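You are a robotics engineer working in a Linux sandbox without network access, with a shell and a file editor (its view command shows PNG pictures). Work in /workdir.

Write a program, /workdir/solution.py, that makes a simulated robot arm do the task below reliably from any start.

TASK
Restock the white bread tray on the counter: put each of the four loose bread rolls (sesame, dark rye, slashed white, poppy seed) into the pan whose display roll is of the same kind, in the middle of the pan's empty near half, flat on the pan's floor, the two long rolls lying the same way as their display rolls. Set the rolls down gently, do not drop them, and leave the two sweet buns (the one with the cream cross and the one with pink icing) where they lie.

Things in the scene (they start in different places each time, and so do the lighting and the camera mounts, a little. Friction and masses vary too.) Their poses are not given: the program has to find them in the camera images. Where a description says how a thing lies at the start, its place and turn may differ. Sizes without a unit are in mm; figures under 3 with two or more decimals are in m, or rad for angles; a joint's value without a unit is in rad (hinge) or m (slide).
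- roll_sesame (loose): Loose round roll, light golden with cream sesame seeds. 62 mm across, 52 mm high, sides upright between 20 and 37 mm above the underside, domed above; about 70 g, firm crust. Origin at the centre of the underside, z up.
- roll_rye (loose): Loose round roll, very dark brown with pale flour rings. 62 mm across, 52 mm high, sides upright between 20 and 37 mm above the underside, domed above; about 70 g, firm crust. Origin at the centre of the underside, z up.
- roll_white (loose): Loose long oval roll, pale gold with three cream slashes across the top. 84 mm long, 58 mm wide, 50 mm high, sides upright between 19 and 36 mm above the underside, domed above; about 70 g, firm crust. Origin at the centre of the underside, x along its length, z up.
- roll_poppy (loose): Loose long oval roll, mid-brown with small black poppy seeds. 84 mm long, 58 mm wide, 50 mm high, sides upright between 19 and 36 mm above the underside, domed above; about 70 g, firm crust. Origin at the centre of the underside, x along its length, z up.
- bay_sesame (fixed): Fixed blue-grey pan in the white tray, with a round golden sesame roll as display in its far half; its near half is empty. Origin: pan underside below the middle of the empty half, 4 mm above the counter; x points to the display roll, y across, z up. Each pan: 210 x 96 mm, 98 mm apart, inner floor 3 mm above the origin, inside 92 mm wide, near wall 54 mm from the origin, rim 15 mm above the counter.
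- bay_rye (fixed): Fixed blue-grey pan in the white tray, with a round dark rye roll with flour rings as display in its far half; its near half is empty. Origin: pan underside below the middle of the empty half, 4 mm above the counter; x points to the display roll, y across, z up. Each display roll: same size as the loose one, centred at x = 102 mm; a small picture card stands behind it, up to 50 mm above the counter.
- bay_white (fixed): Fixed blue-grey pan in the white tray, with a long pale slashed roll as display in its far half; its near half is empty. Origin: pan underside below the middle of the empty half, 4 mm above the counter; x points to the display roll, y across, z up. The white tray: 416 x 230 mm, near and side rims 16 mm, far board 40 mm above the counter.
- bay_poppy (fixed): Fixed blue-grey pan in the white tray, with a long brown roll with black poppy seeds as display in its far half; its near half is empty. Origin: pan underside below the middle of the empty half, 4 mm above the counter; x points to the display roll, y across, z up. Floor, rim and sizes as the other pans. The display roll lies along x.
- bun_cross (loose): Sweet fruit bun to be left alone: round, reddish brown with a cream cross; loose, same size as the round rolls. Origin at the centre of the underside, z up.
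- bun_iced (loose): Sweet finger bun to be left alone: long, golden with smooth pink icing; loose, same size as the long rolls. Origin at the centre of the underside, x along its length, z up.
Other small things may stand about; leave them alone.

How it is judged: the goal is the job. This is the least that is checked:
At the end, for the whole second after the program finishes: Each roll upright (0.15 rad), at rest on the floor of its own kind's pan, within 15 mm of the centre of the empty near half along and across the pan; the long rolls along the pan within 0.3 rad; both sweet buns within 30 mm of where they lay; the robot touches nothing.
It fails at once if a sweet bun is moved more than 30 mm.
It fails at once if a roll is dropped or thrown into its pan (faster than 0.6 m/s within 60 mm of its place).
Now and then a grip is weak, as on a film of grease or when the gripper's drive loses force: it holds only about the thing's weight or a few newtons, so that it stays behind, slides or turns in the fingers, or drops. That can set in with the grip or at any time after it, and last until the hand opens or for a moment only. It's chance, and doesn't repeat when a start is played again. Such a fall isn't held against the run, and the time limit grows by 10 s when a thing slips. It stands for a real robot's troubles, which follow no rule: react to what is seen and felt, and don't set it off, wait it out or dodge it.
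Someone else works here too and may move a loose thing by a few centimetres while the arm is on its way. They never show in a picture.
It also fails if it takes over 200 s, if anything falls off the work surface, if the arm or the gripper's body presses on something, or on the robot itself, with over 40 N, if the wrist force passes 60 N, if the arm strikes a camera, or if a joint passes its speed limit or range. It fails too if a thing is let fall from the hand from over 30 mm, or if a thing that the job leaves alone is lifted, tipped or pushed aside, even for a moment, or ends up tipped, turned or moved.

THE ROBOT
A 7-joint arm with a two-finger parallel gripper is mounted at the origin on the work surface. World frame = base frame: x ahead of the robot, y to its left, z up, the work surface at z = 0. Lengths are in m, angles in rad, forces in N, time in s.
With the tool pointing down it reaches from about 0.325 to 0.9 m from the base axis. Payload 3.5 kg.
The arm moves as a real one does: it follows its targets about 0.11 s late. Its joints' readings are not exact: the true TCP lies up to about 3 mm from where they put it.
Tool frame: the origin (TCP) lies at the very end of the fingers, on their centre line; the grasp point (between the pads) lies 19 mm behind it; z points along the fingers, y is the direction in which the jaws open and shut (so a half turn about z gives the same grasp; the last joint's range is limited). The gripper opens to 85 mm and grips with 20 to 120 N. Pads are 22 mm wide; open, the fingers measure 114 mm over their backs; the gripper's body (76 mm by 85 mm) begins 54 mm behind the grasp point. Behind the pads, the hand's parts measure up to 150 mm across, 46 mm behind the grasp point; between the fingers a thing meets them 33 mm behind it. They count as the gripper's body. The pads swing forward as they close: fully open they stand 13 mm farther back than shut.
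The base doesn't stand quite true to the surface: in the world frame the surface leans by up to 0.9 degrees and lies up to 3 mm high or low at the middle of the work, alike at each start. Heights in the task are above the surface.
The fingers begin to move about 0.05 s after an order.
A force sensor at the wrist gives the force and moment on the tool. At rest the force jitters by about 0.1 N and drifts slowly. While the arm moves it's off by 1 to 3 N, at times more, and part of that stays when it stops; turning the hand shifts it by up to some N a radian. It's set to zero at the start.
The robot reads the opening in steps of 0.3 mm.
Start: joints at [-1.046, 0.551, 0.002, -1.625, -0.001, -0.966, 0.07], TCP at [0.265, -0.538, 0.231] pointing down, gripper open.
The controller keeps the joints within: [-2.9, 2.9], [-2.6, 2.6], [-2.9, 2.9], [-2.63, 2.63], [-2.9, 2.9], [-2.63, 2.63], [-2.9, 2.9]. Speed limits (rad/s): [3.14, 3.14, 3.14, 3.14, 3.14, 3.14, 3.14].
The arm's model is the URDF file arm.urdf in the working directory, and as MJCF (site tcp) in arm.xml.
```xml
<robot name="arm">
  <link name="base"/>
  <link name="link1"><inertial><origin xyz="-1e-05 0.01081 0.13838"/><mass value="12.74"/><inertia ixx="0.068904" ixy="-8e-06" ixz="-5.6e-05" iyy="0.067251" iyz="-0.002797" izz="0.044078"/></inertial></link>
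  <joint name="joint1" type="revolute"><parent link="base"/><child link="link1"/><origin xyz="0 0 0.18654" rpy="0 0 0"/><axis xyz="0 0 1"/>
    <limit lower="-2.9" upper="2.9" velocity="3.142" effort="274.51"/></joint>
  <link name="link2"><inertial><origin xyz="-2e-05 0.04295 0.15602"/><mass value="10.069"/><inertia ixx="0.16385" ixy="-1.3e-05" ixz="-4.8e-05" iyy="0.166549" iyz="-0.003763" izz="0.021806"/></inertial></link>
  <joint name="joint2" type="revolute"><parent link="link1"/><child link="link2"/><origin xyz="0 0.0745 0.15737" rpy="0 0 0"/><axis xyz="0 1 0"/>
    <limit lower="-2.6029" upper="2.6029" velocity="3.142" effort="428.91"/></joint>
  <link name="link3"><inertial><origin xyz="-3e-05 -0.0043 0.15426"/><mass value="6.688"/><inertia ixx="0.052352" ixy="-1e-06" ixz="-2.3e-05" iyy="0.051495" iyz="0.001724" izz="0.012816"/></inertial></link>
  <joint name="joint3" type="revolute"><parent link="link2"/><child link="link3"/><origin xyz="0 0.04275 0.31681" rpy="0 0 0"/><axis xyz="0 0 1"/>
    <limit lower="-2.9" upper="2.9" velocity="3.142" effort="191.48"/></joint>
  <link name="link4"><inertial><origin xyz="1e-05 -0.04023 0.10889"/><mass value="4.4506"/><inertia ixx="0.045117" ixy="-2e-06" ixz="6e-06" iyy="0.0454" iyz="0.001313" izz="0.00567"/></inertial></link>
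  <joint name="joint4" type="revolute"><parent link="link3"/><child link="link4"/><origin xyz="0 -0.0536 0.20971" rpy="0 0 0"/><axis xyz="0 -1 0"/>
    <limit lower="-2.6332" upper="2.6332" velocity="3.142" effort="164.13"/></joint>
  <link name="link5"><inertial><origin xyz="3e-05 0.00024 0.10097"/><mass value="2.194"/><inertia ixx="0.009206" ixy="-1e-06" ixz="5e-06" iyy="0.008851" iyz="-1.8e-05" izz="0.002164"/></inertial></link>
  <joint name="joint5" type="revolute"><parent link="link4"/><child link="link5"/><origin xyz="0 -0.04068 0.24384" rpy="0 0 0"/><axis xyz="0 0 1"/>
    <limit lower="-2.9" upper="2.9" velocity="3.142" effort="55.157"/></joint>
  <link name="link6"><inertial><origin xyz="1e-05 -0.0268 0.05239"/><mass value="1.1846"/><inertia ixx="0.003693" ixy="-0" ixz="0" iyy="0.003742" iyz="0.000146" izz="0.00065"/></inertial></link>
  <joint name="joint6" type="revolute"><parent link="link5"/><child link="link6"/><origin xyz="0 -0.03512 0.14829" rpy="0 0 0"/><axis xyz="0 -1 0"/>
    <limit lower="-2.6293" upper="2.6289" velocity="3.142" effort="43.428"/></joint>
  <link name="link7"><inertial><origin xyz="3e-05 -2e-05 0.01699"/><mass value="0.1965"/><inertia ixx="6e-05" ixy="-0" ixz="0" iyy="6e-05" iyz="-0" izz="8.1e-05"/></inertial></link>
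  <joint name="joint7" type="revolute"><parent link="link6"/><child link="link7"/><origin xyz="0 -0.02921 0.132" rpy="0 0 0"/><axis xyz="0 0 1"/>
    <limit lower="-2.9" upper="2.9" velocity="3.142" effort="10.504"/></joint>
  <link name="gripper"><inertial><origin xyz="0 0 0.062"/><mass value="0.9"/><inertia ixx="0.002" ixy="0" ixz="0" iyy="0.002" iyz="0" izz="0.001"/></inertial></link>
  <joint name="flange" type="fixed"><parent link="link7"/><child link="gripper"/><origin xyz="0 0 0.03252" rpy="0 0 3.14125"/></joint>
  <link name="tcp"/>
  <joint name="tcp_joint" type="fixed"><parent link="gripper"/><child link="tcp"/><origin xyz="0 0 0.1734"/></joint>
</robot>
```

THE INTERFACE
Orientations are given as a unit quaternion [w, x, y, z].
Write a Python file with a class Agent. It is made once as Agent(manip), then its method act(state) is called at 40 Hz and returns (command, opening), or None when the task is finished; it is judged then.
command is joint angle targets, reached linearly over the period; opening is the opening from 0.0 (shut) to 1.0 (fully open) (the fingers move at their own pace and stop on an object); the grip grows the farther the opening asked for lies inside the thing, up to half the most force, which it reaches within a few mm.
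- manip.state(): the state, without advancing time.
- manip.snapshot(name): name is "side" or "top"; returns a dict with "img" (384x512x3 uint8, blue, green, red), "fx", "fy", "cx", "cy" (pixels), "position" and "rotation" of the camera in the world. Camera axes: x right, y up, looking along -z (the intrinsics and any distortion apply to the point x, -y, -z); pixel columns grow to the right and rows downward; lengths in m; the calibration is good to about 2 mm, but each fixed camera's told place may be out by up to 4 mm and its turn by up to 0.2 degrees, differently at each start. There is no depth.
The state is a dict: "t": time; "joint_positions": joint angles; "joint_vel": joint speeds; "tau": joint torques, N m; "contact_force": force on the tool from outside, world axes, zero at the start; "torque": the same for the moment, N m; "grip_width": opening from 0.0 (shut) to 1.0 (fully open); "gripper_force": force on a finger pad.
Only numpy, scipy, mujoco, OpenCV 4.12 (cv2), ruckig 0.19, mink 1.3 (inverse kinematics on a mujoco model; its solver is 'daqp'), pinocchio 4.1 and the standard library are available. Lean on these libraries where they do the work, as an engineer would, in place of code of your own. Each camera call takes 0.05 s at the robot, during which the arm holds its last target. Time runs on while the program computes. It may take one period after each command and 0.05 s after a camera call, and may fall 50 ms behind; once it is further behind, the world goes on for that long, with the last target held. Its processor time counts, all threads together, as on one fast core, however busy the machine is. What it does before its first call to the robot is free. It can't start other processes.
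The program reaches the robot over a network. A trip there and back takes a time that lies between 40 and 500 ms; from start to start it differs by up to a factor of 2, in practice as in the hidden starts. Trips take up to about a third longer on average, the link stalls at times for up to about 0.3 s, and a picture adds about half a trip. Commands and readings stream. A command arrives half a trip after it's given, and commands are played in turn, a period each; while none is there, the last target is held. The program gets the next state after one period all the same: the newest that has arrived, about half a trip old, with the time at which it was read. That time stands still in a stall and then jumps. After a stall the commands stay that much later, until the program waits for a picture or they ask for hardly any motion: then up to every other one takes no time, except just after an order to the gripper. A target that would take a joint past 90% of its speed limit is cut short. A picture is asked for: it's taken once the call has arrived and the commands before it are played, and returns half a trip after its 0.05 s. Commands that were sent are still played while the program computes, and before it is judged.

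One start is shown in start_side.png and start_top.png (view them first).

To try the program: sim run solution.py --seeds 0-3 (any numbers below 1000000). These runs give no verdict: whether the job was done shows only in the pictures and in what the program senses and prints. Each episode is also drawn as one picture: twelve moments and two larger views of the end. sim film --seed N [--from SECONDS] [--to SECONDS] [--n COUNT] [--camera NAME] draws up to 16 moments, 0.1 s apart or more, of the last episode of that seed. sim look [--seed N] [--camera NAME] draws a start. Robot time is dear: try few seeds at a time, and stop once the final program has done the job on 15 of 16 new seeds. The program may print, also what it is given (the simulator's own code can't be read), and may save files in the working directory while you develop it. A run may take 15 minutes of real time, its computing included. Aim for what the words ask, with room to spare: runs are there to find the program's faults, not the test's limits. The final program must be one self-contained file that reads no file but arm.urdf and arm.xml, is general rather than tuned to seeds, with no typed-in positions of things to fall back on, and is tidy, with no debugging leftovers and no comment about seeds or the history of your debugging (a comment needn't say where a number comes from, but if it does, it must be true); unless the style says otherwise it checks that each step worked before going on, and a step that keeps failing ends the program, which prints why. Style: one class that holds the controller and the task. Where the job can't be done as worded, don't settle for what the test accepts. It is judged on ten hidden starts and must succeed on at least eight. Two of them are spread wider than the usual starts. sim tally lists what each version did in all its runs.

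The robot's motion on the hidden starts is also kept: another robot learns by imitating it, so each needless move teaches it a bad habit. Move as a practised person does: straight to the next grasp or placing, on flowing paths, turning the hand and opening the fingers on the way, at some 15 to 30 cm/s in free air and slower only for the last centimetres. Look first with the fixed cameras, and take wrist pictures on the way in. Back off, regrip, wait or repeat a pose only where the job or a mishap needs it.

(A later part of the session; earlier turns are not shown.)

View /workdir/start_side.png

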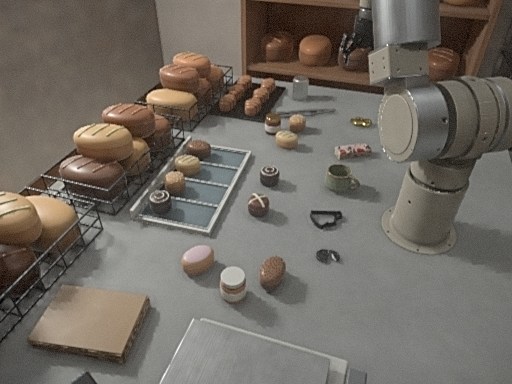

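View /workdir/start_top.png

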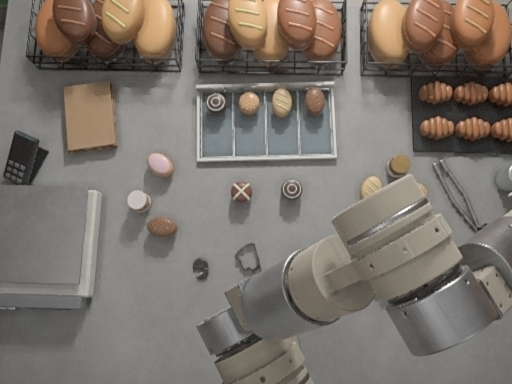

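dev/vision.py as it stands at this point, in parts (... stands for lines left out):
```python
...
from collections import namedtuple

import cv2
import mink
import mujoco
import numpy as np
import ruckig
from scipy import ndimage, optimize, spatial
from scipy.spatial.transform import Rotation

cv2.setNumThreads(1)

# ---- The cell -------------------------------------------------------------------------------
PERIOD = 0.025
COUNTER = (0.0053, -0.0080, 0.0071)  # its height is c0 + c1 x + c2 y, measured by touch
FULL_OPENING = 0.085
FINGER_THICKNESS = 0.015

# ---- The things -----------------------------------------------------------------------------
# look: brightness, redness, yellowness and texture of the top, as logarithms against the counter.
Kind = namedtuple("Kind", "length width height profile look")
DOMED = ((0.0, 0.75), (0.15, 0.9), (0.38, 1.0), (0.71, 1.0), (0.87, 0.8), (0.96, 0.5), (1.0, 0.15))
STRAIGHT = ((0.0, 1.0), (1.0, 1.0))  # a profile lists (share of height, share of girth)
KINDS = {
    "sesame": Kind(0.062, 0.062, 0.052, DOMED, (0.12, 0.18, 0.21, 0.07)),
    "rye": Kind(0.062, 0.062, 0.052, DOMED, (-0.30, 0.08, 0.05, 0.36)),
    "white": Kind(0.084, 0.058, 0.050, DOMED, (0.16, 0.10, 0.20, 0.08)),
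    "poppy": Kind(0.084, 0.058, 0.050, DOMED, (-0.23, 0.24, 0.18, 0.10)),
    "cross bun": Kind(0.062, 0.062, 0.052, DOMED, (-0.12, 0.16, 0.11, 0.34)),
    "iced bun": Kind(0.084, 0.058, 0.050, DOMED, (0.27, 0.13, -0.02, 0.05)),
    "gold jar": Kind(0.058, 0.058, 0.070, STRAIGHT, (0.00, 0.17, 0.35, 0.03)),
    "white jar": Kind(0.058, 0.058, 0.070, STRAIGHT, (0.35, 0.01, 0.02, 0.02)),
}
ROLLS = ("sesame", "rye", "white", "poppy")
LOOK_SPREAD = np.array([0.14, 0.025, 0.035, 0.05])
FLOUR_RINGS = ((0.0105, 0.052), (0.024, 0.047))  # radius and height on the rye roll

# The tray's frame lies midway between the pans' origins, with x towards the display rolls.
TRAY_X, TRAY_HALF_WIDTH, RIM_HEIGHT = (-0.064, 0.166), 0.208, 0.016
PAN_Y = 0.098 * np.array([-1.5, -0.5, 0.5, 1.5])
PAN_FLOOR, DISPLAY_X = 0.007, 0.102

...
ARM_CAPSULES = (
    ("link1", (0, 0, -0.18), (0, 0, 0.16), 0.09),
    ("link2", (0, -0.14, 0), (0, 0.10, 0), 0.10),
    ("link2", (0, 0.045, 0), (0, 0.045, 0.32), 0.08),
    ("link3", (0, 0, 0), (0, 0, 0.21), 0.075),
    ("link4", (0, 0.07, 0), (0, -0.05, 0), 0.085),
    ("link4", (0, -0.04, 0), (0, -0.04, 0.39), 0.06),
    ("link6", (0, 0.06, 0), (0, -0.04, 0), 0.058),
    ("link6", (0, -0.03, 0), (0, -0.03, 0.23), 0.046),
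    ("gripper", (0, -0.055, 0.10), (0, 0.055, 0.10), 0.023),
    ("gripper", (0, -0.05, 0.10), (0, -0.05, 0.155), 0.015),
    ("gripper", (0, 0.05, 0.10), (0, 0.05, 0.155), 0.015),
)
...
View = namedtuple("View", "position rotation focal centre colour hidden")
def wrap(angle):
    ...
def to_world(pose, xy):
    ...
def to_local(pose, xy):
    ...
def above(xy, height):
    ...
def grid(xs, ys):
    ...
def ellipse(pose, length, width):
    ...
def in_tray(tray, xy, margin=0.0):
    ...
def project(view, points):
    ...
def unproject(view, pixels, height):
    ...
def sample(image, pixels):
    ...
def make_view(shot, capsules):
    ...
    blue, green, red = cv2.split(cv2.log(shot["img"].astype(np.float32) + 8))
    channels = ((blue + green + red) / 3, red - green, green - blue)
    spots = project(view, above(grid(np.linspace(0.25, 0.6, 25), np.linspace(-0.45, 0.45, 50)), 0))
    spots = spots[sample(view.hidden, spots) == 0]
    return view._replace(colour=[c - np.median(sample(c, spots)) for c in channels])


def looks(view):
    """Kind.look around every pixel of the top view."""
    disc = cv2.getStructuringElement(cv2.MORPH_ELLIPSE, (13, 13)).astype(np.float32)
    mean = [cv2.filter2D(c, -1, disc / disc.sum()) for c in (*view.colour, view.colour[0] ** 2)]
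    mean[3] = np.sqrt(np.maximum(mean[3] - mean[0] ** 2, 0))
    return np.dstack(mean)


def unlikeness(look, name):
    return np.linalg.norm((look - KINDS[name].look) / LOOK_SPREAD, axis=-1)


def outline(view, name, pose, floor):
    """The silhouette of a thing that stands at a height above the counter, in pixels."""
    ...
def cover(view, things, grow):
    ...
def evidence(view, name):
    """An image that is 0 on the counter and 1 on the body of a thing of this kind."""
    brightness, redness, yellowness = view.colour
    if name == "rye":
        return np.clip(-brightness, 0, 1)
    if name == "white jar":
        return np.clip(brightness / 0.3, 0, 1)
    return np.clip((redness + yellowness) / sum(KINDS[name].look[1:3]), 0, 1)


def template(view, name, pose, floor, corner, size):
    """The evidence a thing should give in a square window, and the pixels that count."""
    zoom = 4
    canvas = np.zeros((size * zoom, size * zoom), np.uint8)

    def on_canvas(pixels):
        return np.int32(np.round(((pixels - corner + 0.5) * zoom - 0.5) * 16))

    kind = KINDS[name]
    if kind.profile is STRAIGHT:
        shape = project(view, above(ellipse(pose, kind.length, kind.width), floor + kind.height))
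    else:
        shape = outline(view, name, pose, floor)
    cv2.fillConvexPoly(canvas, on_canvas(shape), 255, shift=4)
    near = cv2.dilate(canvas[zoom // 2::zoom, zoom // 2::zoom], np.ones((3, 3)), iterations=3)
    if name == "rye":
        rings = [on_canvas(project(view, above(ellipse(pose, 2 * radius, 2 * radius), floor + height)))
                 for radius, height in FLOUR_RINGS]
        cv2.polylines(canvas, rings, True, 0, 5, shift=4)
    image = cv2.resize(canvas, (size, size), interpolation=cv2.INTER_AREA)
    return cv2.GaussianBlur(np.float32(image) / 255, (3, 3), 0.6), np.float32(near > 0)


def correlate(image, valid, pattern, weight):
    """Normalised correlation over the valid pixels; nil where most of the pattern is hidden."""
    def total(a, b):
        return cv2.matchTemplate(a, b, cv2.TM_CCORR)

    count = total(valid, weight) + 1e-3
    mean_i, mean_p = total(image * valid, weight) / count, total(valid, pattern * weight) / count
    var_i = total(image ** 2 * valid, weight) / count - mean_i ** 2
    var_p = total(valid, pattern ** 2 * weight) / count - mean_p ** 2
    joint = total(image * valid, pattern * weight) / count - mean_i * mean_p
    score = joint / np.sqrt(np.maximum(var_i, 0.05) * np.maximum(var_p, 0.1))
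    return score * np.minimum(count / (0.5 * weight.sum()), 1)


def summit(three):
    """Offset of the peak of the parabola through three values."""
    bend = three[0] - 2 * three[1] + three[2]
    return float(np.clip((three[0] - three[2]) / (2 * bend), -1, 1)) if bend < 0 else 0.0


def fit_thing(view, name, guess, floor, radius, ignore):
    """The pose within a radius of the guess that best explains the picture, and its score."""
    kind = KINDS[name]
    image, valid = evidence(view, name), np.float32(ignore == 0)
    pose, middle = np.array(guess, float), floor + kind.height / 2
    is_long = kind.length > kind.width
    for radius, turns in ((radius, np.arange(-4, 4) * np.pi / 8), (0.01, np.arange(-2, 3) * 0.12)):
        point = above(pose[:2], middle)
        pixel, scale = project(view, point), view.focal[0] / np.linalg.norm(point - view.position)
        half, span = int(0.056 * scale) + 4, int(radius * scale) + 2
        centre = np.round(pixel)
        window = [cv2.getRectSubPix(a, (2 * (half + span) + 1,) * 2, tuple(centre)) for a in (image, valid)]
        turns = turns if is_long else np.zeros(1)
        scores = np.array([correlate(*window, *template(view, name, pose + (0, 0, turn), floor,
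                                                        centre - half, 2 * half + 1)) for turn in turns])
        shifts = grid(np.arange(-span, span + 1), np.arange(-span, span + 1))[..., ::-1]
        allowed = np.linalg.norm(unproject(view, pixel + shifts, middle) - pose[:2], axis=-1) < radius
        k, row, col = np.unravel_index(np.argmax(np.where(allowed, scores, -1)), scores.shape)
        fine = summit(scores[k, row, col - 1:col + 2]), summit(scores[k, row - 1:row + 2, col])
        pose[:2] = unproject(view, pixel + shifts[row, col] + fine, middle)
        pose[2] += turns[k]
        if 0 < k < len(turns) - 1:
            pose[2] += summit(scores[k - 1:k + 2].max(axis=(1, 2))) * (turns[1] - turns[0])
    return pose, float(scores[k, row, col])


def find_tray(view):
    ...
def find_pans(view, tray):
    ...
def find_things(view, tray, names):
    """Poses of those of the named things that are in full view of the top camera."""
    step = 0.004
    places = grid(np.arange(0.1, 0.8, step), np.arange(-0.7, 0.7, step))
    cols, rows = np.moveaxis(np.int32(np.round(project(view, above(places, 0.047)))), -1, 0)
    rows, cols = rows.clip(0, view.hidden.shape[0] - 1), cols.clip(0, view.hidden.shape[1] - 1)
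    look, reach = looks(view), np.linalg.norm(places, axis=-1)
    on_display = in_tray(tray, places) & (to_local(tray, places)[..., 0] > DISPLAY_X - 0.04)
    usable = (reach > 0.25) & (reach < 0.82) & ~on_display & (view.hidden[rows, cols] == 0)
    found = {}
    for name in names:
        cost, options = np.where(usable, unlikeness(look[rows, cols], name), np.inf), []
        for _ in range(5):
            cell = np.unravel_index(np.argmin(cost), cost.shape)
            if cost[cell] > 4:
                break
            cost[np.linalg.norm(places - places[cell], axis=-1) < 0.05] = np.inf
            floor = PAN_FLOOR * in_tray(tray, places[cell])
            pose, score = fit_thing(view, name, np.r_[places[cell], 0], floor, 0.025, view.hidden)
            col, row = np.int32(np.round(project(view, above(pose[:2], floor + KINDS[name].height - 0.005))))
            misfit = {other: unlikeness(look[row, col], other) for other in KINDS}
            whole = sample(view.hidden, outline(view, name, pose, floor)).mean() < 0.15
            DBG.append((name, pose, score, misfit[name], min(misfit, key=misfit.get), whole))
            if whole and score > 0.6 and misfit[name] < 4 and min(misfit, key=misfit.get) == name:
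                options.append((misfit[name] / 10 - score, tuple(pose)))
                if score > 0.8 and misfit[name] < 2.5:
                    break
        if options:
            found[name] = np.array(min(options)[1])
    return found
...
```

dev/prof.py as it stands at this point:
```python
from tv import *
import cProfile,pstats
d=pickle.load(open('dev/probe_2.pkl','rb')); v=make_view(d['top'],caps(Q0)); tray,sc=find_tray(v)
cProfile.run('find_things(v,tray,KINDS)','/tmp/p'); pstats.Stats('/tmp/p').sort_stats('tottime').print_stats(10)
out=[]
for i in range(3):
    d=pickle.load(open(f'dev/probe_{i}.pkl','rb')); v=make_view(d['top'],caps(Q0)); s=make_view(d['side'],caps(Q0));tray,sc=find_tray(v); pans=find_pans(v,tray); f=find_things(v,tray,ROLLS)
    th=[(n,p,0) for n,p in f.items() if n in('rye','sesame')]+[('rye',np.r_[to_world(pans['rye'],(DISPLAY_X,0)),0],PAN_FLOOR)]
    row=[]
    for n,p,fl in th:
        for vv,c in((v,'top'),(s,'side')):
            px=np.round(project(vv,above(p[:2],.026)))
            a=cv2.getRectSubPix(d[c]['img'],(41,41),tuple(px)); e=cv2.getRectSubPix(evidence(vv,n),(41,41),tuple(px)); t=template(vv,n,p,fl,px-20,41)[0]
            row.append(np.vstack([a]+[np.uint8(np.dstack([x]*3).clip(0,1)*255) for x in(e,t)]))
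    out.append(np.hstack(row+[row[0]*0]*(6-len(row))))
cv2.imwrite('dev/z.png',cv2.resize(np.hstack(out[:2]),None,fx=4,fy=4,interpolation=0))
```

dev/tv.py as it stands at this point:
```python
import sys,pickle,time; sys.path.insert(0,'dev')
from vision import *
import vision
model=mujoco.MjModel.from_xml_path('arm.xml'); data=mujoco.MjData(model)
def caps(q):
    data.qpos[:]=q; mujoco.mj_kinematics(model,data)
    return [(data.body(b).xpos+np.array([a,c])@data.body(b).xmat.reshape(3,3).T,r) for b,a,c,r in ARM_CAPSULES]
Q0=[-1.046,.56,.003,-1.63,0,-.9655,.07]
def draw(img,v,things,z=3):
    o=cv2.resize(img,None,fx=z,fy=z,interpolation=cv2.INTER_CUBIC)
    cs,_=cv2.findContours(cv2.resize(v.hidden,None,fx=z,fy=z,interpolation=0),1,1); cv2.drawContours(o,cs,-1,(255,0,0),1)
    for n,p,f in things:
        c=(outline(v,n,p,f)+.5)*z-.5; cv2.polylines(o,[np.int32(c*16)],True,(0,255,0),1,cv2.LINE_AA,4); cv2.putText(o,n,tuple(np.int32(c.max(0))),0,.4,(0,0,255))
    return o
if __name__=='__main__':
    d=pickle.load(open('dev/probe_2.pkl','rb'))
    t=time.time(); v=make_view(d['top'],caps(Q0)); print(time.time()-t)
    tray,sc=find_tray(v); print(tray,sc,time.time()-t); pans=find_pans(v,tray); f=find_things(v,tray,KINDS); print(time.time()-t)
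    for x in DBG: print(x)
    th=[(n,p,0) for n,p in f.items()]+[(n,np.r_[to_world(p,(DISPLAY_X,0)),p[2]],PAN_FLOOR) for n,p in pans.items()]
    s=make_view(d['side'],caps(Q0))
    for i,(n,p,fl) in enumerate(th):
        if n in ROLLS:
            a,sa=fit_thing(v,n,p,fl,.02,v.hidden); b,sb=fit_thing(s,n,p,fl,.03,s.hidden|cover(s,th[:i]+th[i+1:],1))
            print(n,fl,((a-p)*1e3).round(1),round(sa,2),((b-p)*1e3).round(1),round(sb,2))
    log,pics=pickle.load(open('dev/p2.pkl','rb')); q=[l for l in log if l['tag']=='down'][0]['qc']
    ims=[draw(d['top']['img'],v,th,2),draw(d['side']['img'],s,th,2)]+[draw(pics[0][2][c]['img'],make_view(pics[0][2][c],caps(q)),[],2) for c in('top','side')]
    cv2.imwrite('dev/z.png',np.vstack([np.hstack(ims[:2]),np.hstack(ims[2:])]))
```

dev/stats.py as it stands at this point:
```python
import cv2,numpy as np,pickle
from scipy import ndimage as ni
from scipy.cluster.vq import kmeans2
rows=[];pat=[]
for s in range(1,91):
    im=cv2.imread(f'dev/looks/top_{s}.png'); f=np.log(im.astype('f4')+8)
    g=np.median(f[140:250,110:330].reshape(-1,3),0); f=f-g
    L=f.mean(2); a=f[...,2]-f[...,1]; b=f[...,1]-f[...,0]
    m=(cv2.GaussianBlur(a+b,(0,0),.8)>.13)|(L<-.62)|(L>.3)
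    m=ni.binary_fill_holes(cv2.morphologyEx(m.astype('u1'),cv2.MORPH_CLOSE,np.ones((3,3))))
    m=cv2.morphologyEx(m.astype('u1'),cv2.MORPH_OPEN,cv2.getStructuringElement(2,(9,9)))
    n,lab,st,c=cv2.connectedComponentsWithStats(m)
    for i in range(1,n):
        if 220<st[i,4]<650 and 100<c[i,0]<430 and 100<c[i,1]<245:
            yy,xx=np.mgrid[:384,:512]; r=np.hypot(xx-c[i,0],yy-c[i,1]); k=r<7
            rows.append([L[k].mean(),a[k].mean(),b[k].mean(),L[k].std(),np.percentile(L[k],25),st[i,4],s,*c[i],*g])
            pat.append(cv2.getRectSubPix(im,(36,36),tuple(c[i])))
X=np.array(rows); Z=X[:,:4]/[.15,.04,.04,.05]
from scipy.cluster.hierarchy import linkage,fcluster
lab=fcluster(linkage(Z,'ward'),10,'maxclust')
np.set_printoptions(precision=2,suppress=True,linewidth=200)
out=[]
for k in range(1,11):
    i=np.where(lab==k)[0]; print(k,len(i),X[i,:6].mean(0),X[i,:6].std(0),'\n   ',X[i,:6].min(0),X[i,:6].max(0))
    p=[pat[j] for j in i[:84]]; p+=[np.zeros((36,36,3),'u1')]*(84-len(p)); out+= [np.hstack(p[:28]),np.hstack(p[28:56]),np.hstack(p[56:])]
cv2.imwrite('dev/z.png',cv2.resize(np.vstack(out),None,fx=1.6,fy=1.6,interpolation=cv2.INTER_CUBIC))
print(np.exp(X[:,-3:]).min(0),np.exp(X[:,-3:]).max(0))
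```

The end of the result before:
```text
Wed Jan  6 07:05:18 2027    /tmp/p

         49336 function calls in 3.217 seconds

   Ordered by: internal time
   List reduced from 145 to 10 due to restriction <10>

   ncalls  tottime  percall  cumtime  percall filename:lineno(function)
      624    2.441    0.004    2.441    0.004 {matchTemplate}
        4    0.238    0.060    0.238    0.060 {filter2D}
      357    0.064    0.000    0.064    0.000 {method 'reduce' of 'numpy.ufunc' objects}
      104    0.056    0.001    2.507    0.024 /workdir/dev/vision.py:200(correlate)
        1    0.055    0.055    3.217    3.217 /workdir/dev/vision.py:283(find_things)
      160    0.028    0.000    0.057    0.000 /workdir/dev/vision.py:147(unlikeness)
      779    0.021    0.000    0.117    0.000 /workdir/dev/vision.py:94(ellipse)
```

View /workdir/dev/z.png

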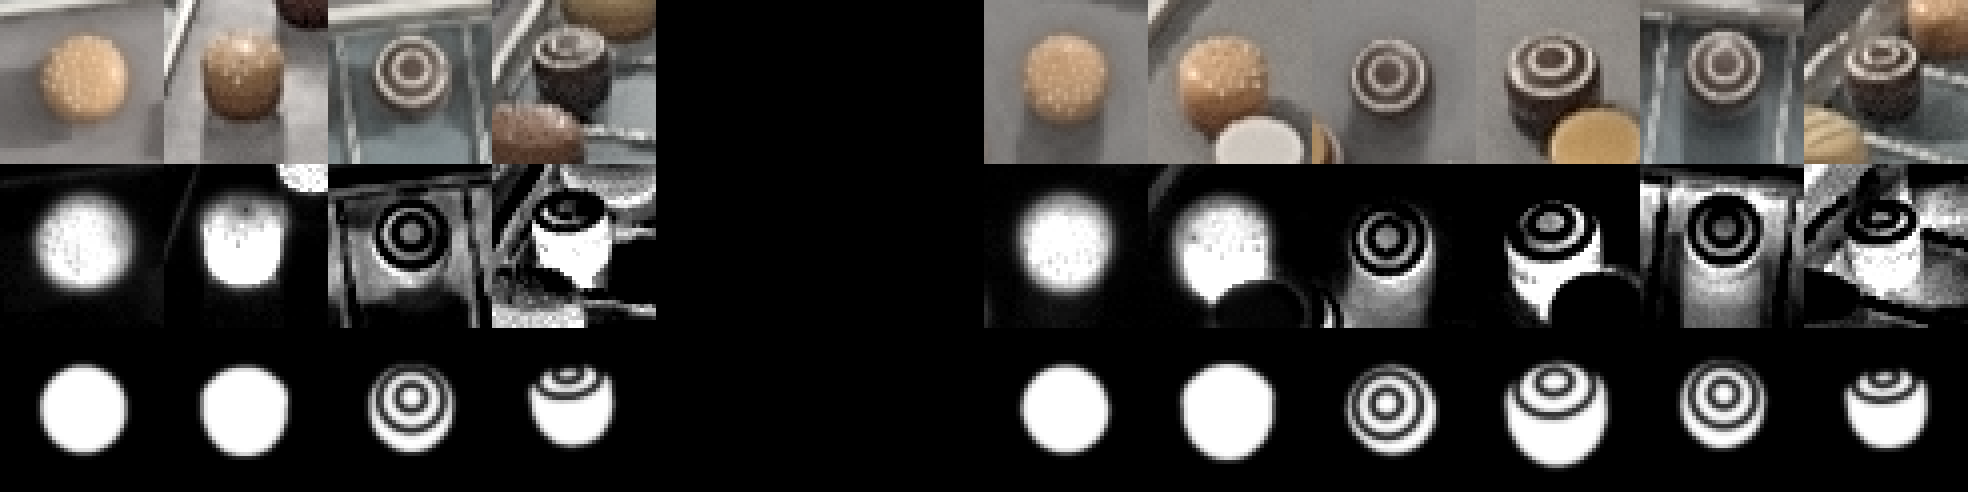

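```bash
cd /workdir; python - <<'E'
s=open('dev/vision.py').read()
a=s.index('def correlate('); b=s.index('def summit')
s=s[:a]+'''def correlate(image, valid, patterns, weights):
    """Normalised correlation of each pattern over the valid pixels; low where most are hidden."""
    shape = (fft.next_fast_len(len(image), True),) * 2
    shifts = len(image) - patterns.shape[-1] + 1
    i0, i1, i2 = (fft.rfft2(valid * image ** power, shape) for power in range(3))
    p0, p1, p2 = (fft.rfft2(weights * patterns ** power, shape).conj() for power in range(3))
    count, *sums = (fft.irfft2(a * b, shape)[:, :shifts, :shifts]
                    for a, b in ((i0, p0), (i1, p0), (i0, p1), (i2, p0), (i0, p2), (i1, p1)))
    mean_i, mean_p, square_i, square_p, joint = sums / np.maximum(count, 1)
    spread = np.maximum(square_i - mean_i ** 2, 0.05) * np.maximum(square_p - mean_p ** 2, 0.07)
    seen = count / weights.sum(axis=(1, 2), keepdims=True)
    return (joint - mean_i * mean_p) / np.sqrt(spread) * np.minimum(seen / 0.5, 1)


'''+s[b:]
s=s.replace('''        scores = np.array([correlate(*window, *template(view, name, pose + (0, 0, turn), floor,
                                                        centre - half, 2 * half + 1)) for turn in turns])
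''','''        drawn = [template(view, name, pose + (0, 0, turn), floor, centre - half, 2 * half + 1) for turn in turns]
        scores = correlate(*window, *np.swapaxes(drawn, 0, 1))
''')
s=s.replace("from scipy import ndimage, optimize, spatial","from scipy import fft, ndimage, optimize, spatial")
a=s.index('def looks('); b=s.index('def unlikeness')
s=s[:a]+'''def looks(view):
    """Kind.look around every pixel of the top view."""
    mean = [cv2.blur(c, (11, 11)) for c in (*view.colour, view.colour[0] ** 2)]
    mean[3] = np.sqrt(np.maximum(mean[3] - mean[0] ** 2, 0))
    return np.dstack(mean)


'''+s[b:]
s=s.replace('''        return np.clip(-brightness, 0, 1)
''','''        return np.clip(-brightness + RY[0] * redness, -0.3, RY[1])
''').replace('''    return np.clip((redness + yell''','''    if name == "iced bun":
        return np.clip(redness / KINDS[name].look[1], 0, 1)
    return np.clip((redness + yell''')
a=s.index('    cv2.fillConvexPoly(canvas'); b=s.index('def correlate')
s=s[:a]+'''    cv2.fillConvexPoly(canvas, on_canvas(shape), 1.0, shift=4)
    margin = int(RY[2]) if name == "rye" else 3
    near = cv2.dilate(canvas[zoom // 2::zoom, zoom // 2::zoom], np.ones((3, 3)), iterations=margin)
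    if name == "rye":
        for radius, height, shade in RYE_TOP:
            disc = project(view, above(ellipse(pose, 2 * radius, 2 * radius), floor + height))
            cv2.fillConvexPoly(canvas, on_canvas(disc), shade, shift=4)
    image = cv2.resize(canvas, (size, size), interpolation=cv2.INTER_AREA)
    return cv2.GaussianBlur(image, (3, 3), 0.6), near


'''+s[b:]
s=s.replace("(size * zoom, size * zoom), np.uint8)","(size * zoom, size * zoom), np.float32)")
s=s.replace("FLOUR_RINGS = ((0.0105, 0.052), (0.024, 0.047))  # radius and height on the rye roll","RYE_TOP = [(0.026, 0.046, -0.3), (0.020, 0.048, 0.6), (0.0125, 0.051, -0.3), (0.007, 0.052, 0.6)]\nRY=[0,1,2]")
open('dev/vision.py','w').write(s)
E
cat > dev/rye.py <<'E'
from tv import *
S=[]
for i in range(3):
    d=pickle.load(open(f'dev/probe_{i}.pkl','rb')); v=make_view(d['top'],caps(Q0)); s=make_view(d['side'],caps(Q0));tray,sc=find_tray(v); pans=find_pans(v,tray)
    t=time.time(); f=find_things(v,tray,KINDS); print(time.time()-t,list(f))
    th=[(n,p,0) for n,p in f.items()]+[(n,np.r_[to_world(p,(DISPLAY_X,0)),p[2]],PAN_FLOOR) for n,p in pans.items()]
    for j,(n,p,fl) in enumerate(th):
        if n=='rye': S+=[(v,p,fl,v.hidden),(s,p,fl,s.hidden|cover(s,th[:j]+th[j+1:],1))]
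def ev(pr=False):
    r=[fit_thing(v,'rye',p,fl,.012,m) for v,p,fl,m in S]
    if pr: print([(((a-x[1])[:2]*1e3).round(1).tolist(),round(b,2)) for (a,b),x in zip(r,S)])
    return np.mean([b for a,b in r])
def setp(x):
    RYE_TOP[:]=[(x[0]*1e-3,x[4]*1e-3,x[6]/10),(x[1]*1e-3,x[4]*1e-3+.002,x[7]/10),(x[2]*1e-3,x[5]*1e-3,x[6]/10),(x[3]*1e-3,x[5]*1e-3,x[7]/10)]; RY[0]=x[8]/2; RY[1]=x[9]/10
x=np.array([26,20,12.5,7,46,51,-3,6,0,10.])
for m in(1,2):
  RY[2]=m; setp(x); best=ev(True)
  for st in(1.5,1.5,.7,.7):
    for i in range(10):
        for sg in(1,-1):
            y=x.copy(); y[i]+=sg*st; setp(y); e=ev()
            if e>best: best=e;x=y;break
  setp(x); print(m,x,ev(True))
E
python dev/rye.py
```

```text
0.41464972496032715 ['sesame', 'white', 'poppy', 'cross bun', 'white jar']
0.3970506191253662 ['sesame', 'rye', 'white', 'poppy', 'cross bun', 'gold jar', 'white jar']
0.350538969039917 ['sesame', 'rye', 'white', 'poppy', 'cross bun', 'iced bun', 'gold jar']
Traceback (most recent call last):
  File "/workdir/dev/rye.py", line 17, in <module>
    RY[2]=m; setp(x); best=ev(True)
                           ~~^^^^^^
  File "/workdir/dev/rye.py", line 10, in ev
    r=[fit_thing(v,'rye',p,fl,.012,m) for v,p,fl,m in S]
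       ~~~~~~~~~^^^^^^^^^^^^^^^^^^^^^
  File "/workdir/dev/vision.py", line 234, in fit_thing
    window = [cv2.getRectSubPix(a, (2 * (half + span) + 1,) * 2, tuple(centre)) for a in (image, valid)]
              ~~~~~~~~~~~~~~~~~^^^^^^^^^^^^^^^^^^^^^^^^^^^^^^^^^^^^^^^^^^^^^^^^
cv2.error: OpenCV(4.12.0) /io/opencv/modules/imgproc/src/samplers.cpp:420: error: (-210:Unsupported format or combination of formats) Unsupported combination of input and output formats in function 'getRectSubPix'
```

```bash
cd /workdir; sed -i 's/RY\[0\]=x\[8\]\/2; RY\[1\]=x\[9\]\/10/RY[0]=float(x[8]\/2); RY[1]=float(x[9]\/10)/' dev/rye.py; sed -i 's/    th=\[(n,p,0)/    if i==0: [print(x) for x in DBG if x[0] in ("rye","gold jar")]\n    th=[(n,p,0)/' dev/rye.py; python dev/rye.py
```

```text
0.24507474899291992 ['sesame', 'white', 'poppy', 'cross bun', 'white jar']
('rye', array([ 0.63609219, -0.46361396,  0.        ]), 0.4689686894416809, np.float64(9.63902850306626), 'poppy', np.True_)
('rye', array([0.38052087, 0.24793947, 0.        ]), 0.48774245381355286, np.float64(1.3724151024482103), 'rye', np.True_)
('rye', array([ 0.43104574, -0.20134571,  0.        ]), 0.3486018478870392, np.float64(5.609176457175548), 'white jar', np.True_)
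('rye', array([ 0.63487201, -0.56847358,  0.        ]), 0.47448328137397766, np.float64(9.59443633158037), 'poppy', np.True_)
('rye', array([ 0.49188799, -0.30885735,  0.        ]), 0.31182366609573364, np.float64(5.962913300901402), 'cross bun', np.False_)
('gold jar', array([ 0.50225982, -0.32643054,  0.        ]), 0.9450657963752747, np.float64(2.0945186682589045), 'gold jar', np.False_)
('gold jar', array([0.44930977, 0.03026019, 0.        ]), 0.9264101982116699, np.float64(3.793195963853995), 'sesame', np.True_)
0.22661685943603516 ['sesame', 'rye', 'white', 'poppy', 'cross bun', 'gold jar', 'white jar']
0.21129965782165527 ['sesame', 'rye', 'white', 'poppy', 'cross bun', 'iced bun', 'gold jar']
[([0.1, 0.7], 0.64), ([1.1, -3.1], 0.89), ([0.2, 0.0], 0.69), ([-0.3, 4.8], 0.84), ([-0.6, -0.5], 0.63), ([-1.2, 8.0], 0.85), ([0.2, -0.0], 0.63), ([-0.1, 1.0], 0.86), ([-0.4, -0.2], 0.67), ([0.2, 2.0], 0.85)]
[([0.6, 0.1], 0.88), ([1.2, -3.7], 0.9), ([0.9, 0.1], 0.87), ([-0.2, 4.9], 0.89), ([0.4, -0.5], 0.8), ([-0.8, 7.8], 0.91), ([1.0, -0.1], 0.83), ([0.1, 1.2], 0.88), ([0.7, -0.3], 0.84), ([0.6, 2.3], 0.89)]
1 [27.5 20.8 14.8  8.5 47.5 53.2 -6.7  6.7  1.5 10.8] 0.86919606924057
[([0.6, 0.1], 0.84), ([1.0, -3.4], 0.88), ([0.8, 0.1], 0.84), ([-0.2, 4.9], 0.88), ([0.4, -0.5], 0.69), ([-0.9, 8.2], 0.86), ([0.9, -0.1], 0.8), ([0.1, 1.2], 0.88), ([0.7, -0.3], 0.75), ([0.5, 3.0], 0.87)]
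[([0.5, 0.1], 0.86), ([0.8, -2.8], 0.87), ([0.8, 0.0], 0.82), ([-0.4, 5.2], 0.87), ([0.3, -0.5], 0.73), ([-1.1, 8.9], 0.87), ([1.0, -0.0], 0.77), ([-0.0, 1.7], 0.87), ([0.7, -0.3], 0.78), ([0.3, 3.4], 0.88)]
2 [27.5 20.8 14.8  8.5 48.2 53.2 -8.9  6.7  1.5 10.8] 0.8329294741153717
```

```bash
cd /workdir; python - <<'E'
s=open('dev/vision.py').read()
s=s.replace("RYE_TOP = [(0.026, 0.046, -0.3), (0.020, 0.048, 0.6), (0.0125, 0.051, -0.3), (0.007, 0.052, 0.6)]\nRY=[0,1,2]",
"# The rye roll's flour rings as stacked discs: radius, height, darkness.\nRYE_TOP = ((0.0275, 0.0475, -0.6), (0.021, 0.0495, 0.65), (0.015, 0.053, -0.6), (0.0085, 0.053, 0.65))")
s=s.replace("np.clip(-brightness + RY[0] * redness, -0.3, RY[1])","np.clip(0.75 * redness - brightness, -0.3, 1.1)").replace("int(RY[2])","1")
s=s.replace("            DBG.append((name, pose, score, misfit[name], min(misfit, key=misfit.get), whole))\n","").replace("DBG=[]\n","")
s=s.replace("whole = sample(","whole = name not in ROLLS or sample(")
s=s.replace("Kind(0.058, 0.058, 0.070","Kind(0.056, 0.056, 0.070")
s=s.replace('''# ---- The things ---''','''NEAREST_REACH = 0.335
WRIST_RANGE = 2.6

# ---- Motion and grip ------------------------------------------------------------------------
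GRASP_HEIGHT = 0.013  # of the TCP above a roll's underside
CLEAR_HEIGHT = 0.072  # below this the hand moves only up and down
CRUISE_HEIGHT = 0.105
ACROSS_LIMITS = ((0.28, 0.9, 6.0), (0.2, 0.9, 6.0), (1.8, 5.0, 30.0))  # way, height, yaw
UPRIGHT_LIMITS = ((0.2, 0.9, 7.0),)  # each: speed, acceleration, jerk
CREEP_LIMITS = ((0.025, 0.3, 5.0),)
# The grip is light, so that a roll which meets the pan early slides in the fingers: force
# readings come too late to stop the stiff arm.
GRIP_FORCE = 12.0
GRIP_STIFFNESS = 16e3  # pad force per metre of opening asked for inside the roll
MAX_TRIES = 5
TIME_LIMIT = 185.0

# ---- The things ---''').replace("FINGER_THICKNESS = 0.015\n\nNEAR","FINGER_THICKNESS = 0.015\nNEAR")
s+='''

def find_clutter(view, tray, things):
    """Places on the counter, off the tray, that may hold something besides the known things."""
    places = grid(np.arange(0.15, 0.8, 0.005), np.arange(-0.65, 0.65, 0.005)).reshape(-1, 2)
    brightness, redness, yellowness = view.colour
    odd = (abs(redness) + abs(yellowness) > 0.16) | (brightness > 0.25) | (brightness < -0.8)
    odd = cv2.morphologyEx(np.uint8(odd) & ~cover(view, things, 3), cv2.MORPH_OPEN, np.ones((2, 2)))
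    pixels = project(view, above(places, 0.03))
    off_tray = ~in_tray(tray, places, 0.015)
    return places, (sample(odd, pixels) > 0) & off_tray, sample(view.hidden, pixels) == 0


def shifted(view, shift):
    """The view with its camera moved and turned a little."""
    return view._replace(position=view.position + shift[:3],
                         rotation=Rotation.from_rotvec(shift[3:]).as_matrix() @ view.rotation)


def reconcile(top, side, things):
    """The least shifts of both cameras that make them agree on where the rolls are."""
    marks = []
    for i, (name, pose, floor) in enumerate(things):
        if name in ROLLS:
            others = cover(side, things[:i] + things[i + 1:], 1)
            seen, score = fit_thing(side, name, pose, floor, 0.025, side.hidden | others)
            if score > 0.75:
                marks.append((pose[:2], seen[:2], floor + KINDS[name].height / 2))
    if not marks:
        return np.zeros((2, 6))
    from_top, from_side, heights = map(np.array, zip(*marks))
    in_top, in_side = project(top, above(from_top, heights)), project(side, above(from_side, heights))
    doubt = np.repeat([0.0025, 0.002], 3)

    def misfit(x):
        shifts = x.reshape(2, 6) * doubt
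        points = above(unproject(shifted(top, shifts[0]), in_top, heights), heights)
        return np.r_[x, (project(shifted(side, shifts[1]), points) - in_side).ravel() / 0.6]

    return optimize.least_squares(misfit, np.zeros(12), loss="soft_l1", max_nfev=8).x.reshape(2, 6) * doubt


# ---- Paths ----------------------------------------------------------------------------------
def profile(distances, limits, first_speed=0.0, last_speed=0.0):
    """A jerk-limited move by the distances, in step with each other, sampled once a period."""
    count = len(distances)
    request, result = ruckig.InputParameter(count), ruckig.Trajectory(count)
    request.target_position = list(distances)
    request.current_velocity, request.target_velocity = [first_speed] * count, [last_speed] * count
    request.max_velocity, request.max_acceleration, request.max_jerk = np.transpose(limits).tolist()
    request.synchronization = ruckig.Synchronization.Phase
    ruckig.Ruckig(count).calculate(request, result)
    times = np.linspace(0, result.duration, int(np.ceil(result.duration / PERIOD)) + 1)
    return np.array([result.at_time(t)[0] for t in times])


def arc(start, goal, creep=0.0):
    """Hand poses from start to goal: up, across and down, blended into one flowing path.

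    The last `creep` metres of the way down are slow.
    """
    way = goal[:2] - start[:2]
    length = np.linalg.norm(way)
    cruise = max(goal[2], CRUISE_HEIGHT)
    up = profile([max(cruise - start[2], 0)], UPRIGHT_LIMITS)[:, 0]
    along, sink, turn = profile([length, min(cruise - start[2], 0), goal[3] - start[3]], ACROSS_LIMITS).T
    speed = -CREEP_LIMITS[0][0] if creep else 0.0
    down = profile([goal[2] + creep - cruise], UPRIGHT_LIMITS, last_speed=speed)[:, 0]
    down = np.r_[down, down[-1] + profile([-creep], CREEP_LIMITS, first_speed=speed)[1:, 0]]

    share = along / max(length, 1e-9)
    xy = start[:2] + share[:, None] * way
    reach = np.linalg.norm(xy, axis=1)
    bow = max(min(NEAREST_REACH, reach[0], reach[-1]) - reach.min(), 0) * np.sin(np.pi * share)
    xy *= (1 + bow / reach)[:, None]

    swept = along + 0.05 * abs(turn)  # how far the fingers have moved sideways
    set_off = max(np.sum(start[2] + up < CLEAR_HEIGHT) - np.sum(swept < 0.005), 0)
    arrive = set_off + np.sum(swept < swept[-1] - 0.003)
    descend = max(arrive - np.sum(cruise + down > CLEAR_HEIGHT), len(up) // 2 if goal[2] < cruise else 0)
    ticks = np.arange(1, max(len(up), set_off + len(xy), descend + len(down)))

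    def played(part, first):
        return part[np.clip(ticks - first, 0, len(part) - 1)]

    height = start[2] + played(up, 0) + played(sink, set_off) + played(down, descend)
    return np.c_[played(xy, set_off), height, start[3] + played(turn, set_off)]


# ---- Controller and task --------------------------------------------------------------------
class Agent:
    """Each step of the task is a generator that yields once a period; a step that fails raises."""

    def __init__(self, manip):
        self.manip = manip
        self.model = mujoco.MjModel.from_xml_path("arm.xml")
        self.sensed, self.commanded = mujoco.MjData(self.model), mink.Configuration(self.model)
        self.reach_task = mink.FrameTask("tcp", "site", position_cost=1.0, orientation_cost=0.3)
        self.elbow_task = mink.PostureTask(self.model, cost=[0, 0, 0.3, 0, 0, 0, 0])
        self.elbow_task.set_target(np.zeros(self.model.nq))
        self.limits = [mink.ConfigurationLimit(self.model)]
        self.state, self.hand, self.opening = None, None, FULL_OPENING
        self.camera_shift = {"top": np.zeros(6), "side": np.zeros(6)}
        self.tray, self.pans, self.things = None, {}, {}
        self.places, self.cluttered, self.surveyed = None, False, False
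        self.script = self.restock()

    def act(self, state):
        self.state = state
        try:
            if state["t"] > TIME_LIMIT:
                raise RuntimeError("out of time")
            next(self.script)
        except StopIteration:
            return None
        except RuntimeError as reason:
            print(f"Giving up: {reason}")
            return None
        return self.joint_targets(), self.opening / FULL_OPENING

    # -- Arm
    def joint_targets(self):
        c, s = np.cos(self.hand[3]), np.sin(self.hand[3])
        pointing_down = mink.SO3.from_matrix(np.array([[c, s, 0], [s, -c, 0], [0, 0, -1]]))
        position = above(self.hand[:2], self.hand[2])
        self.reach_task.set_target(mink.SE3.from_rotation_and_translation(pointing_down, position))
        for _ in range(2):
            step = mink.solve_ik(self.commanded, [self.reach_task, self.elbow_task], 1.0, "daqp",
                                 damping=1e-6, limits=self.limits)
            self.commanded.integrate_inplace(step, 1.0)
        return self.commanded.q.copy()

    def sensed_hand(self):
        self.sensed.qpos[:] = self.state["joint_positions"]
        mujoco.mj_kinematics(self.model, self.sensed)
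        site = self.sensed.site("tcp")
        height = site.xpos[2] - above(site.xpos[:2], 0.0)[2]
        return np.r_[site.xpos[:2], height, np.arctan2(site.xmat[3], site.xmat[0])]

    def width(self):
        return self.state["grip_width"] * FULL_OPENING

    def hold(self, seconds, until=lambda: False):
        """Keep still for a time or until a condition is met; tells whether it was met."""
        for _ in range(round(seconds / PERIOD)):
            if until():
                return True
            yield
        return until()

    def follow(self, path, opening=None, alarm=lambda: False):
        """Follow a path, setting the opening once the fingers are clear; brake on an alarm."""
        for tick, self.hand in enumerate(path):
            if opening is not None and self.hand[2] > CLEAR_HEIGHT:
                self.opening = opening
            yield
            if alarm():
                for at in tick + np.cumsum(np.linspace(1, 0, 12)):
                    self.hand = np.array([np.interp(at, range(len(path)), column) for column in path.T])
                    yield
                return False
        return True

    def rise(self):
        yield from self.follow(arc(self.hand, np.r_[self.hand[:2], CRUISE_HEIGHT, self.hand[3]]))

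    # -- Seeing
    def look(self, camera):
        shot = self.manip.snapshot(camera)
        self.state = self.manip.state()
        self.sensed_hand()
        capsules = [(self.sensed.body(body).xpos + np.array(ends) @ self.sensed.body(body).xmat.reshape(3, 3).T, radius)
                    for body, *ends, radius in ARM_CAPSULES]
        return shifted(make_view(shot, capsules), self.camera_shift[camera])

    def floor(self, pose):
        return PAN_FLOOR if in_tray(self.tray, pose[:2]) else 0.0

    def scene(self, without=None):
        """Everything known to stand on the counter or in the tray, as (name, pose, floor)."""
        loose = [(name, pose, self.floor(pose)) for name, pose in self.things.items() if name != without]
        return loose + [(name, np.r_[to_world(pan, (DISPLAY_X, 0)), pan[2]], PAN_FLOOR)
                        for name, pan in self.pans.items()]

    def first_look(self):
        top, side = self.look("top"), self.look("side")
        self.tray, score = find_tray(top)
        if score < 0.5:
            raise RuntimeError("the tray is not in view")
        self.pans = find_pans(top, self.tray)
        self.survey(top)
        self.camera_shift["top"], self.camera_shift["side"] = reconcile(top, side, self.scene())
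        corrected = shifted(top, self.camera_shift["top"])
        for pose in (self.tray, *self.pans.values(), *self.things.values()):
            pose[:2] = unproject(corrected, project(top, above(pose[:2], 0.025)), 0.025)
        self.side_camera = side.position
        self.state = self.manip.state()
        self.commanded.update(np.array(self.state["joint_positions"]))
        self.hand = self.sensed_hand()

    def survey(self, top, held=None):
        """Add what the top view shows of the things not yet located."""
        self.things.update(find_things(top, self.tray, [n for n in KINDS if n not in self.things and n != held]))
        self.places, cluttered, seen = find_clutter(top, self.tray, self.scene())
        self.cluttered = np.where(seen, cluttered, self.cluttered)
        self.surveyed = self.surveyed | seen

    def recheck(self, target=None):
        """Compare the rolls with a side picture: follow those that moved, forget those in doubt."""
        side = self.look("side")
        for name in sorted(set(ROLLS) & set(self.things), key=lambda name: name != target):
            known = self.things[name]
            ignore = side.hidden | cover(side, self.scene(without=name), 1)
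            if name != target and sample(ignore, project(side, above(known[:2], 0.03))[None])[0]:
                continue
            pose, score = fit_thing(side, name, known, self.floor(known), 0.07, ignore)
            moved = np.linalg.norm(pose[:2] - known[:2]) > 0.008 or abs(wrap(pose[2] - known[2])) > 0.22
            if score < 0.65 or (moved and self.in_place(name)):
                del self.things[name]
            elif moved:
                self.things[name] = pose

    def search(self, name):
        """Find a roll with the top camera, swinging the arm out of its view if need be."""
        yield from self.rise()
        bearing = np.arctan2(self.hand[1], self.hand[0])
        away = -1 if bearing > 0 else 1
        for swing in (None, bearing + 0.8 * away, away * 1.1, -away * 1.1):
            if swing is not None:
                goal = np.array([0.5 * np.cos(swing), 0.5 * np.sin(swing), 0.16, swing / 2])
                yield from self.follow(arc(self.hand, goal), FULL_OPENING)
            self.survey(self.look("top"))
            if name in self.things:
                return
        raise RuntimeError(f"the {name} roll is nowhere to be seen")

    # -- Planning
    def in_place(self, name):
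        if name not in self.things:
            return False
        pose, pan = self.things[name], self.pans[name]
        return abs(to_local(pan, pose[:2])).max() < 0.009 and abs(self.turn_needed(name, pose[2])) < 0.2

    def turn_needed(self, name, yaw):
        return wrap(self.pans[name][2] - yaw) if KINDS[name].length > KINDS[name].width else 0.0

    def plan_grasp(self, name):
        """The hand's pose and opening for a roll, and the free gap beside it for a finger."""
        pose, kind = self.things[name], KINDS[name]
        obstacles = [self.places[self.cluttered | ~self.surveyed]]
        for other, at, _ in self.scene(without=name):
            flare = 0.016 * (KINDS[other].height > 0.06)  # the hand is wider above its pads
            obstacles.append(ellipse(at, KINDS[other].length + flare, KINDS[other].width + flare))
        obstacles = np.vstack(obstacles)
        if kind.length > kind.width:
            turns = wrap(pose[2] - self.tray[2]) + np.array([0, -np.pi, np.pi])
        else:
            turns = np.linspace(-np.pi / 2, np.pi / 2, 17)
        options = []
        for turn in turns:
            yaw = self.tray[2] + turn
            if abs(np.arctan2(pose[1], pose[0]) - yaw) < WRIST_RANGE:
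                along, across = abs(to_local(np.r_[pose[:2], yaw], obstacles)).T
                gap = across[along < 0.02].min(initial=1.0) - kind.width / 2
                options.append((min(gap, 0.036) - 0.004 * abs(turn), yaw, gap))
        _, yaw, gap = max(options)
        opening = min(kind.width + max(gap - FINGER_THICKNESS, 0.012), FULL_OPENING)
        return np.r_[pose[:2], self.floor(pose) + GRASP_HEIGHT, yaw], opening, gap

    def next_roll(self, wanted):
        """The nearest located roll, leaving hemmed-in ones for later."""
        def cost(name):
            if name not in self.things:
                return np.inf
            grasp, _, gap = self.plan_grasp(name)
            blocked = any(np.linalg.norm(pose[:2] - self.pans[name][:2]) < 0.075
                          for other, pose in self.things.items() if other != name)
            return np.linalg.norm(grasp[:2] - self.hand[:2]) + 60 * max(0.032 - gap, 0) + 10 * blocked

        return min(wanted, key=cost)

    def hover_pose(self, grasp):
        """Above a roll, set back as far as the side camera needs to see it under the hand."""
        sight = grasp[:2] - self.side_camera[:2]
        distance = np.linalg.norm(sight)
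        setback = max(0.085 - (CRUISE_HEIGHT - 0.04) * distance / self.side_camera[2], 0)
        return np.r_[grasp[:2] + sight / distance * setback, CRUISE_HEIGHT, grasp[3]]

    # -- Steps
    def pick(self, name):
        """Go to a roll, check that it is still there and grip it; tells whether it is held."""
        for _ in range(3):
            grasp, opening, _ = self.plan_grasp(name)
            yield from self.follow(arc(self.hand, self.hover_pose(grasp)), opening)
            self.recheck(name)
            if name not in self.things:
                return False
            if np.linalg.norm(self.things[name][:2] - grasp[:2]) < 0.07:
                break
        grasp, opening, _ = self.plan_grasp(name)
        rest = self.state["contact_force"][2]
        if (yield from self.follow(arc(self.hand, grasp, creep=0.002), opening,
                                   alarm=lambda: self.state["contact_force"][2] - rest > 10)):
            if (yield from self.grip(KINDS[name].width)):
                return True
        self.opening = opening
        yield from self.hold(0.2)
        return False

    def grip(self, width):
        """Close lightly on a roll of this width; tells whether it is felt between the pads."""
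        self.opening = width - 0.001 - GRIP_FORCE / GRIP_STIFFNESS
        for _ in range(3):
            if (yield from self.hold(1.0, until=lambda: self.state["gripper_force"] > 4)):
                yield from self.hold(0.1)
                self.opening += min((self.state["gripper_force"] - GRIP_FORCE) / GRIP_STIFFNESS, 0.002)
                return True
            self.opening -= 0.001
        return False

    def put(self, name):
        """Carry the held roll to its pan, set it on the floor and let go; tells whether it got there."""
        pan, forces, grips = self.pans[name], [], []
        yaw = pan[2] if KINDS[name].length > KINDS[name].width else self.hand[3]

        def lost():
            forces.append(self.state["contact_force"][2])
            grips.append(self.state["gripper_force"])
            return len(grips) > 4 and max(grips[-5:]) < 0.25

        def landed():
            return self.state["contact_force"][2] - np.median(forces) > 3

        goal = np.r_[pan[:2], PAN_FLOOR + GRASP_HEIGHT - 0.001, yaw]
        if not (yield from self.follow(arc(self.hand, goal, creep=0.007), alarm=lost)):
            return False
        if set(ROLLS) - set(self.things):
            self.survey(self.look("top"), held=name)
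        for _ in range(3):
            yield from self.hold(1.5, until=lambda: landed() or self.sensed_hand()[2] < self.hand[2] + 0.0003)
            if (yield from self.hold(0.1, until=landed)):
                break
            yield from self.follow(self.hand + profile([-0.0015], CREEP_LIMITS) * (0, 0, 1, 0))
        self.opening = KINDS[name].width + 0.014
        self.things[name] = pan.copy()
        yield from self.hold(0.2)
        return True

    def restock(self):
        self.first_look()
        tries = dict.fromkeys(ROLLS, 0)
        while True:
            if all(map(self.in_place, ROLLS)):
                yield from self.rise()
                self.recheck()
            wanted = [name for name in ROLLS if not self.in_place(name)]
            if not wanted:
                return
            name = self.next_roll(wanted)
            if name not in self.things:
                yield from self.search(name)
                continue
            tries[name] += 1
            if tries[name] > MAX_TRIES:
                raise RuntimeError(f"the {name} roll is not in its pan after {MAX_TRIES} tries")
            if (yield from self.pick(name)) and not (yield from self.put(name)):
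                print(f"The {name} roll slipped out of the fingers")
                self.opening = KINDS[name].width + 0.014
                yield from self.rise()
                self.recheck(name)
'''
open('solution.py','w').write(s)
E
rm dev/vision.py; sed -i "s/sys.path.insert(0,'dev')/sys.path.insert(0,'.')/; s/from vision import/from solution import/; /^import vision/d; /for x in DBG/d" dev/tv.py
cat > dev/all.py <<'E'
from tv import *
d=pickle.load(open('dev/probe_2.pkl','rb'))['top']; d['position']=np.array([.2,.02,1.5])
out=[];rows={n:[] for n in KINDS};T=[];mins=[];P=[]
for s in range(1,91):
    d['img']=cv2.imread(f'dev/looks/top_{s}.png'); t=time.time()
    v=make_view(d,caps(Q0)); tray,sc=find_tray(v); pans=find_pans(v,tray); f=find_things(v,tray,KINDS); T.append(np.r_[tray,sc,time.time()-t])
    th=[(n,p,0) for n,p in f.items()]+[(n,np.r_[to_world(p,(DISPLAY_X,0)),p[2]],PAN_FLOOR) for n,p in pans.items()]
    lk=looks(v)
    for n,p in f.items():
        c,r=np.int32(np.round(project(v,above(p[:2],KINDS[n].height-.005)))); rows[n].append(np.r_[lk[r,c],unlikeness(lk[r,c],n),fit_thing(v,n,p,0,.01,v.hidden)[1]]); P.append([*p[:2],np.hypot(*p[:2])])
    mins.append(min(np.linalg.norm(a[:2]-b[:2]) for n,a in f.items() for m,b in f.items() if n!=m))
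    o=draw(d['img'],v,th,2)[140:520,190:880]; cv2.putText(o,str(s),(5,20),0,.7,(0,255,255),2); out.append(o)
np.set_printoptions(precision=3,suppress=True,linewidth=200)
for n,r in rows.items(): r=np.array(r); print(n,len(r),r.mean(0),r.std(0)[:4],'max misfit',r[:,4].max().round(2),'min score',r[:,5].min().round(2))
print(np.min(T,0),np.max(T,0),np.sort(mins)[:10],np.min(P,0),np.max(P,0))
for k in range(5): cv2.imwrite(f'dev/all{k}.png',np.vstack([np.hstack(out[k*18+i*3:k*18+i*3+3]) for i in range(6)]))
E
python dev/all.py
```

View /workdir/dev/all0.png

```text
Traceback (most recent call last):
  File "/workdir/dev/all.py", line 6, in <module>
    v=make_view(d,caps(Q0)); tray,sc=find_tray(v); pans=find_pans(v,tray); f=find_things(v,tray,KINDS); T.append(np.r_[tray,sc,time.time()-t])
                                                                             ~~~~~~~~~~~^^^^^^^^^^^^^^
  File "/workdir/solution.py", line 322, in find_things
    misfit = {other: unlikeness(look[row, col], other) for other in KINDS}
                                ~~~~^^^^^^^^^^
IndexError: index 514 is out of bounds for axis 1 with size 512
```

```text
The path /workdir/dev/all0.png does not exist. Please provide a valid path.
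```

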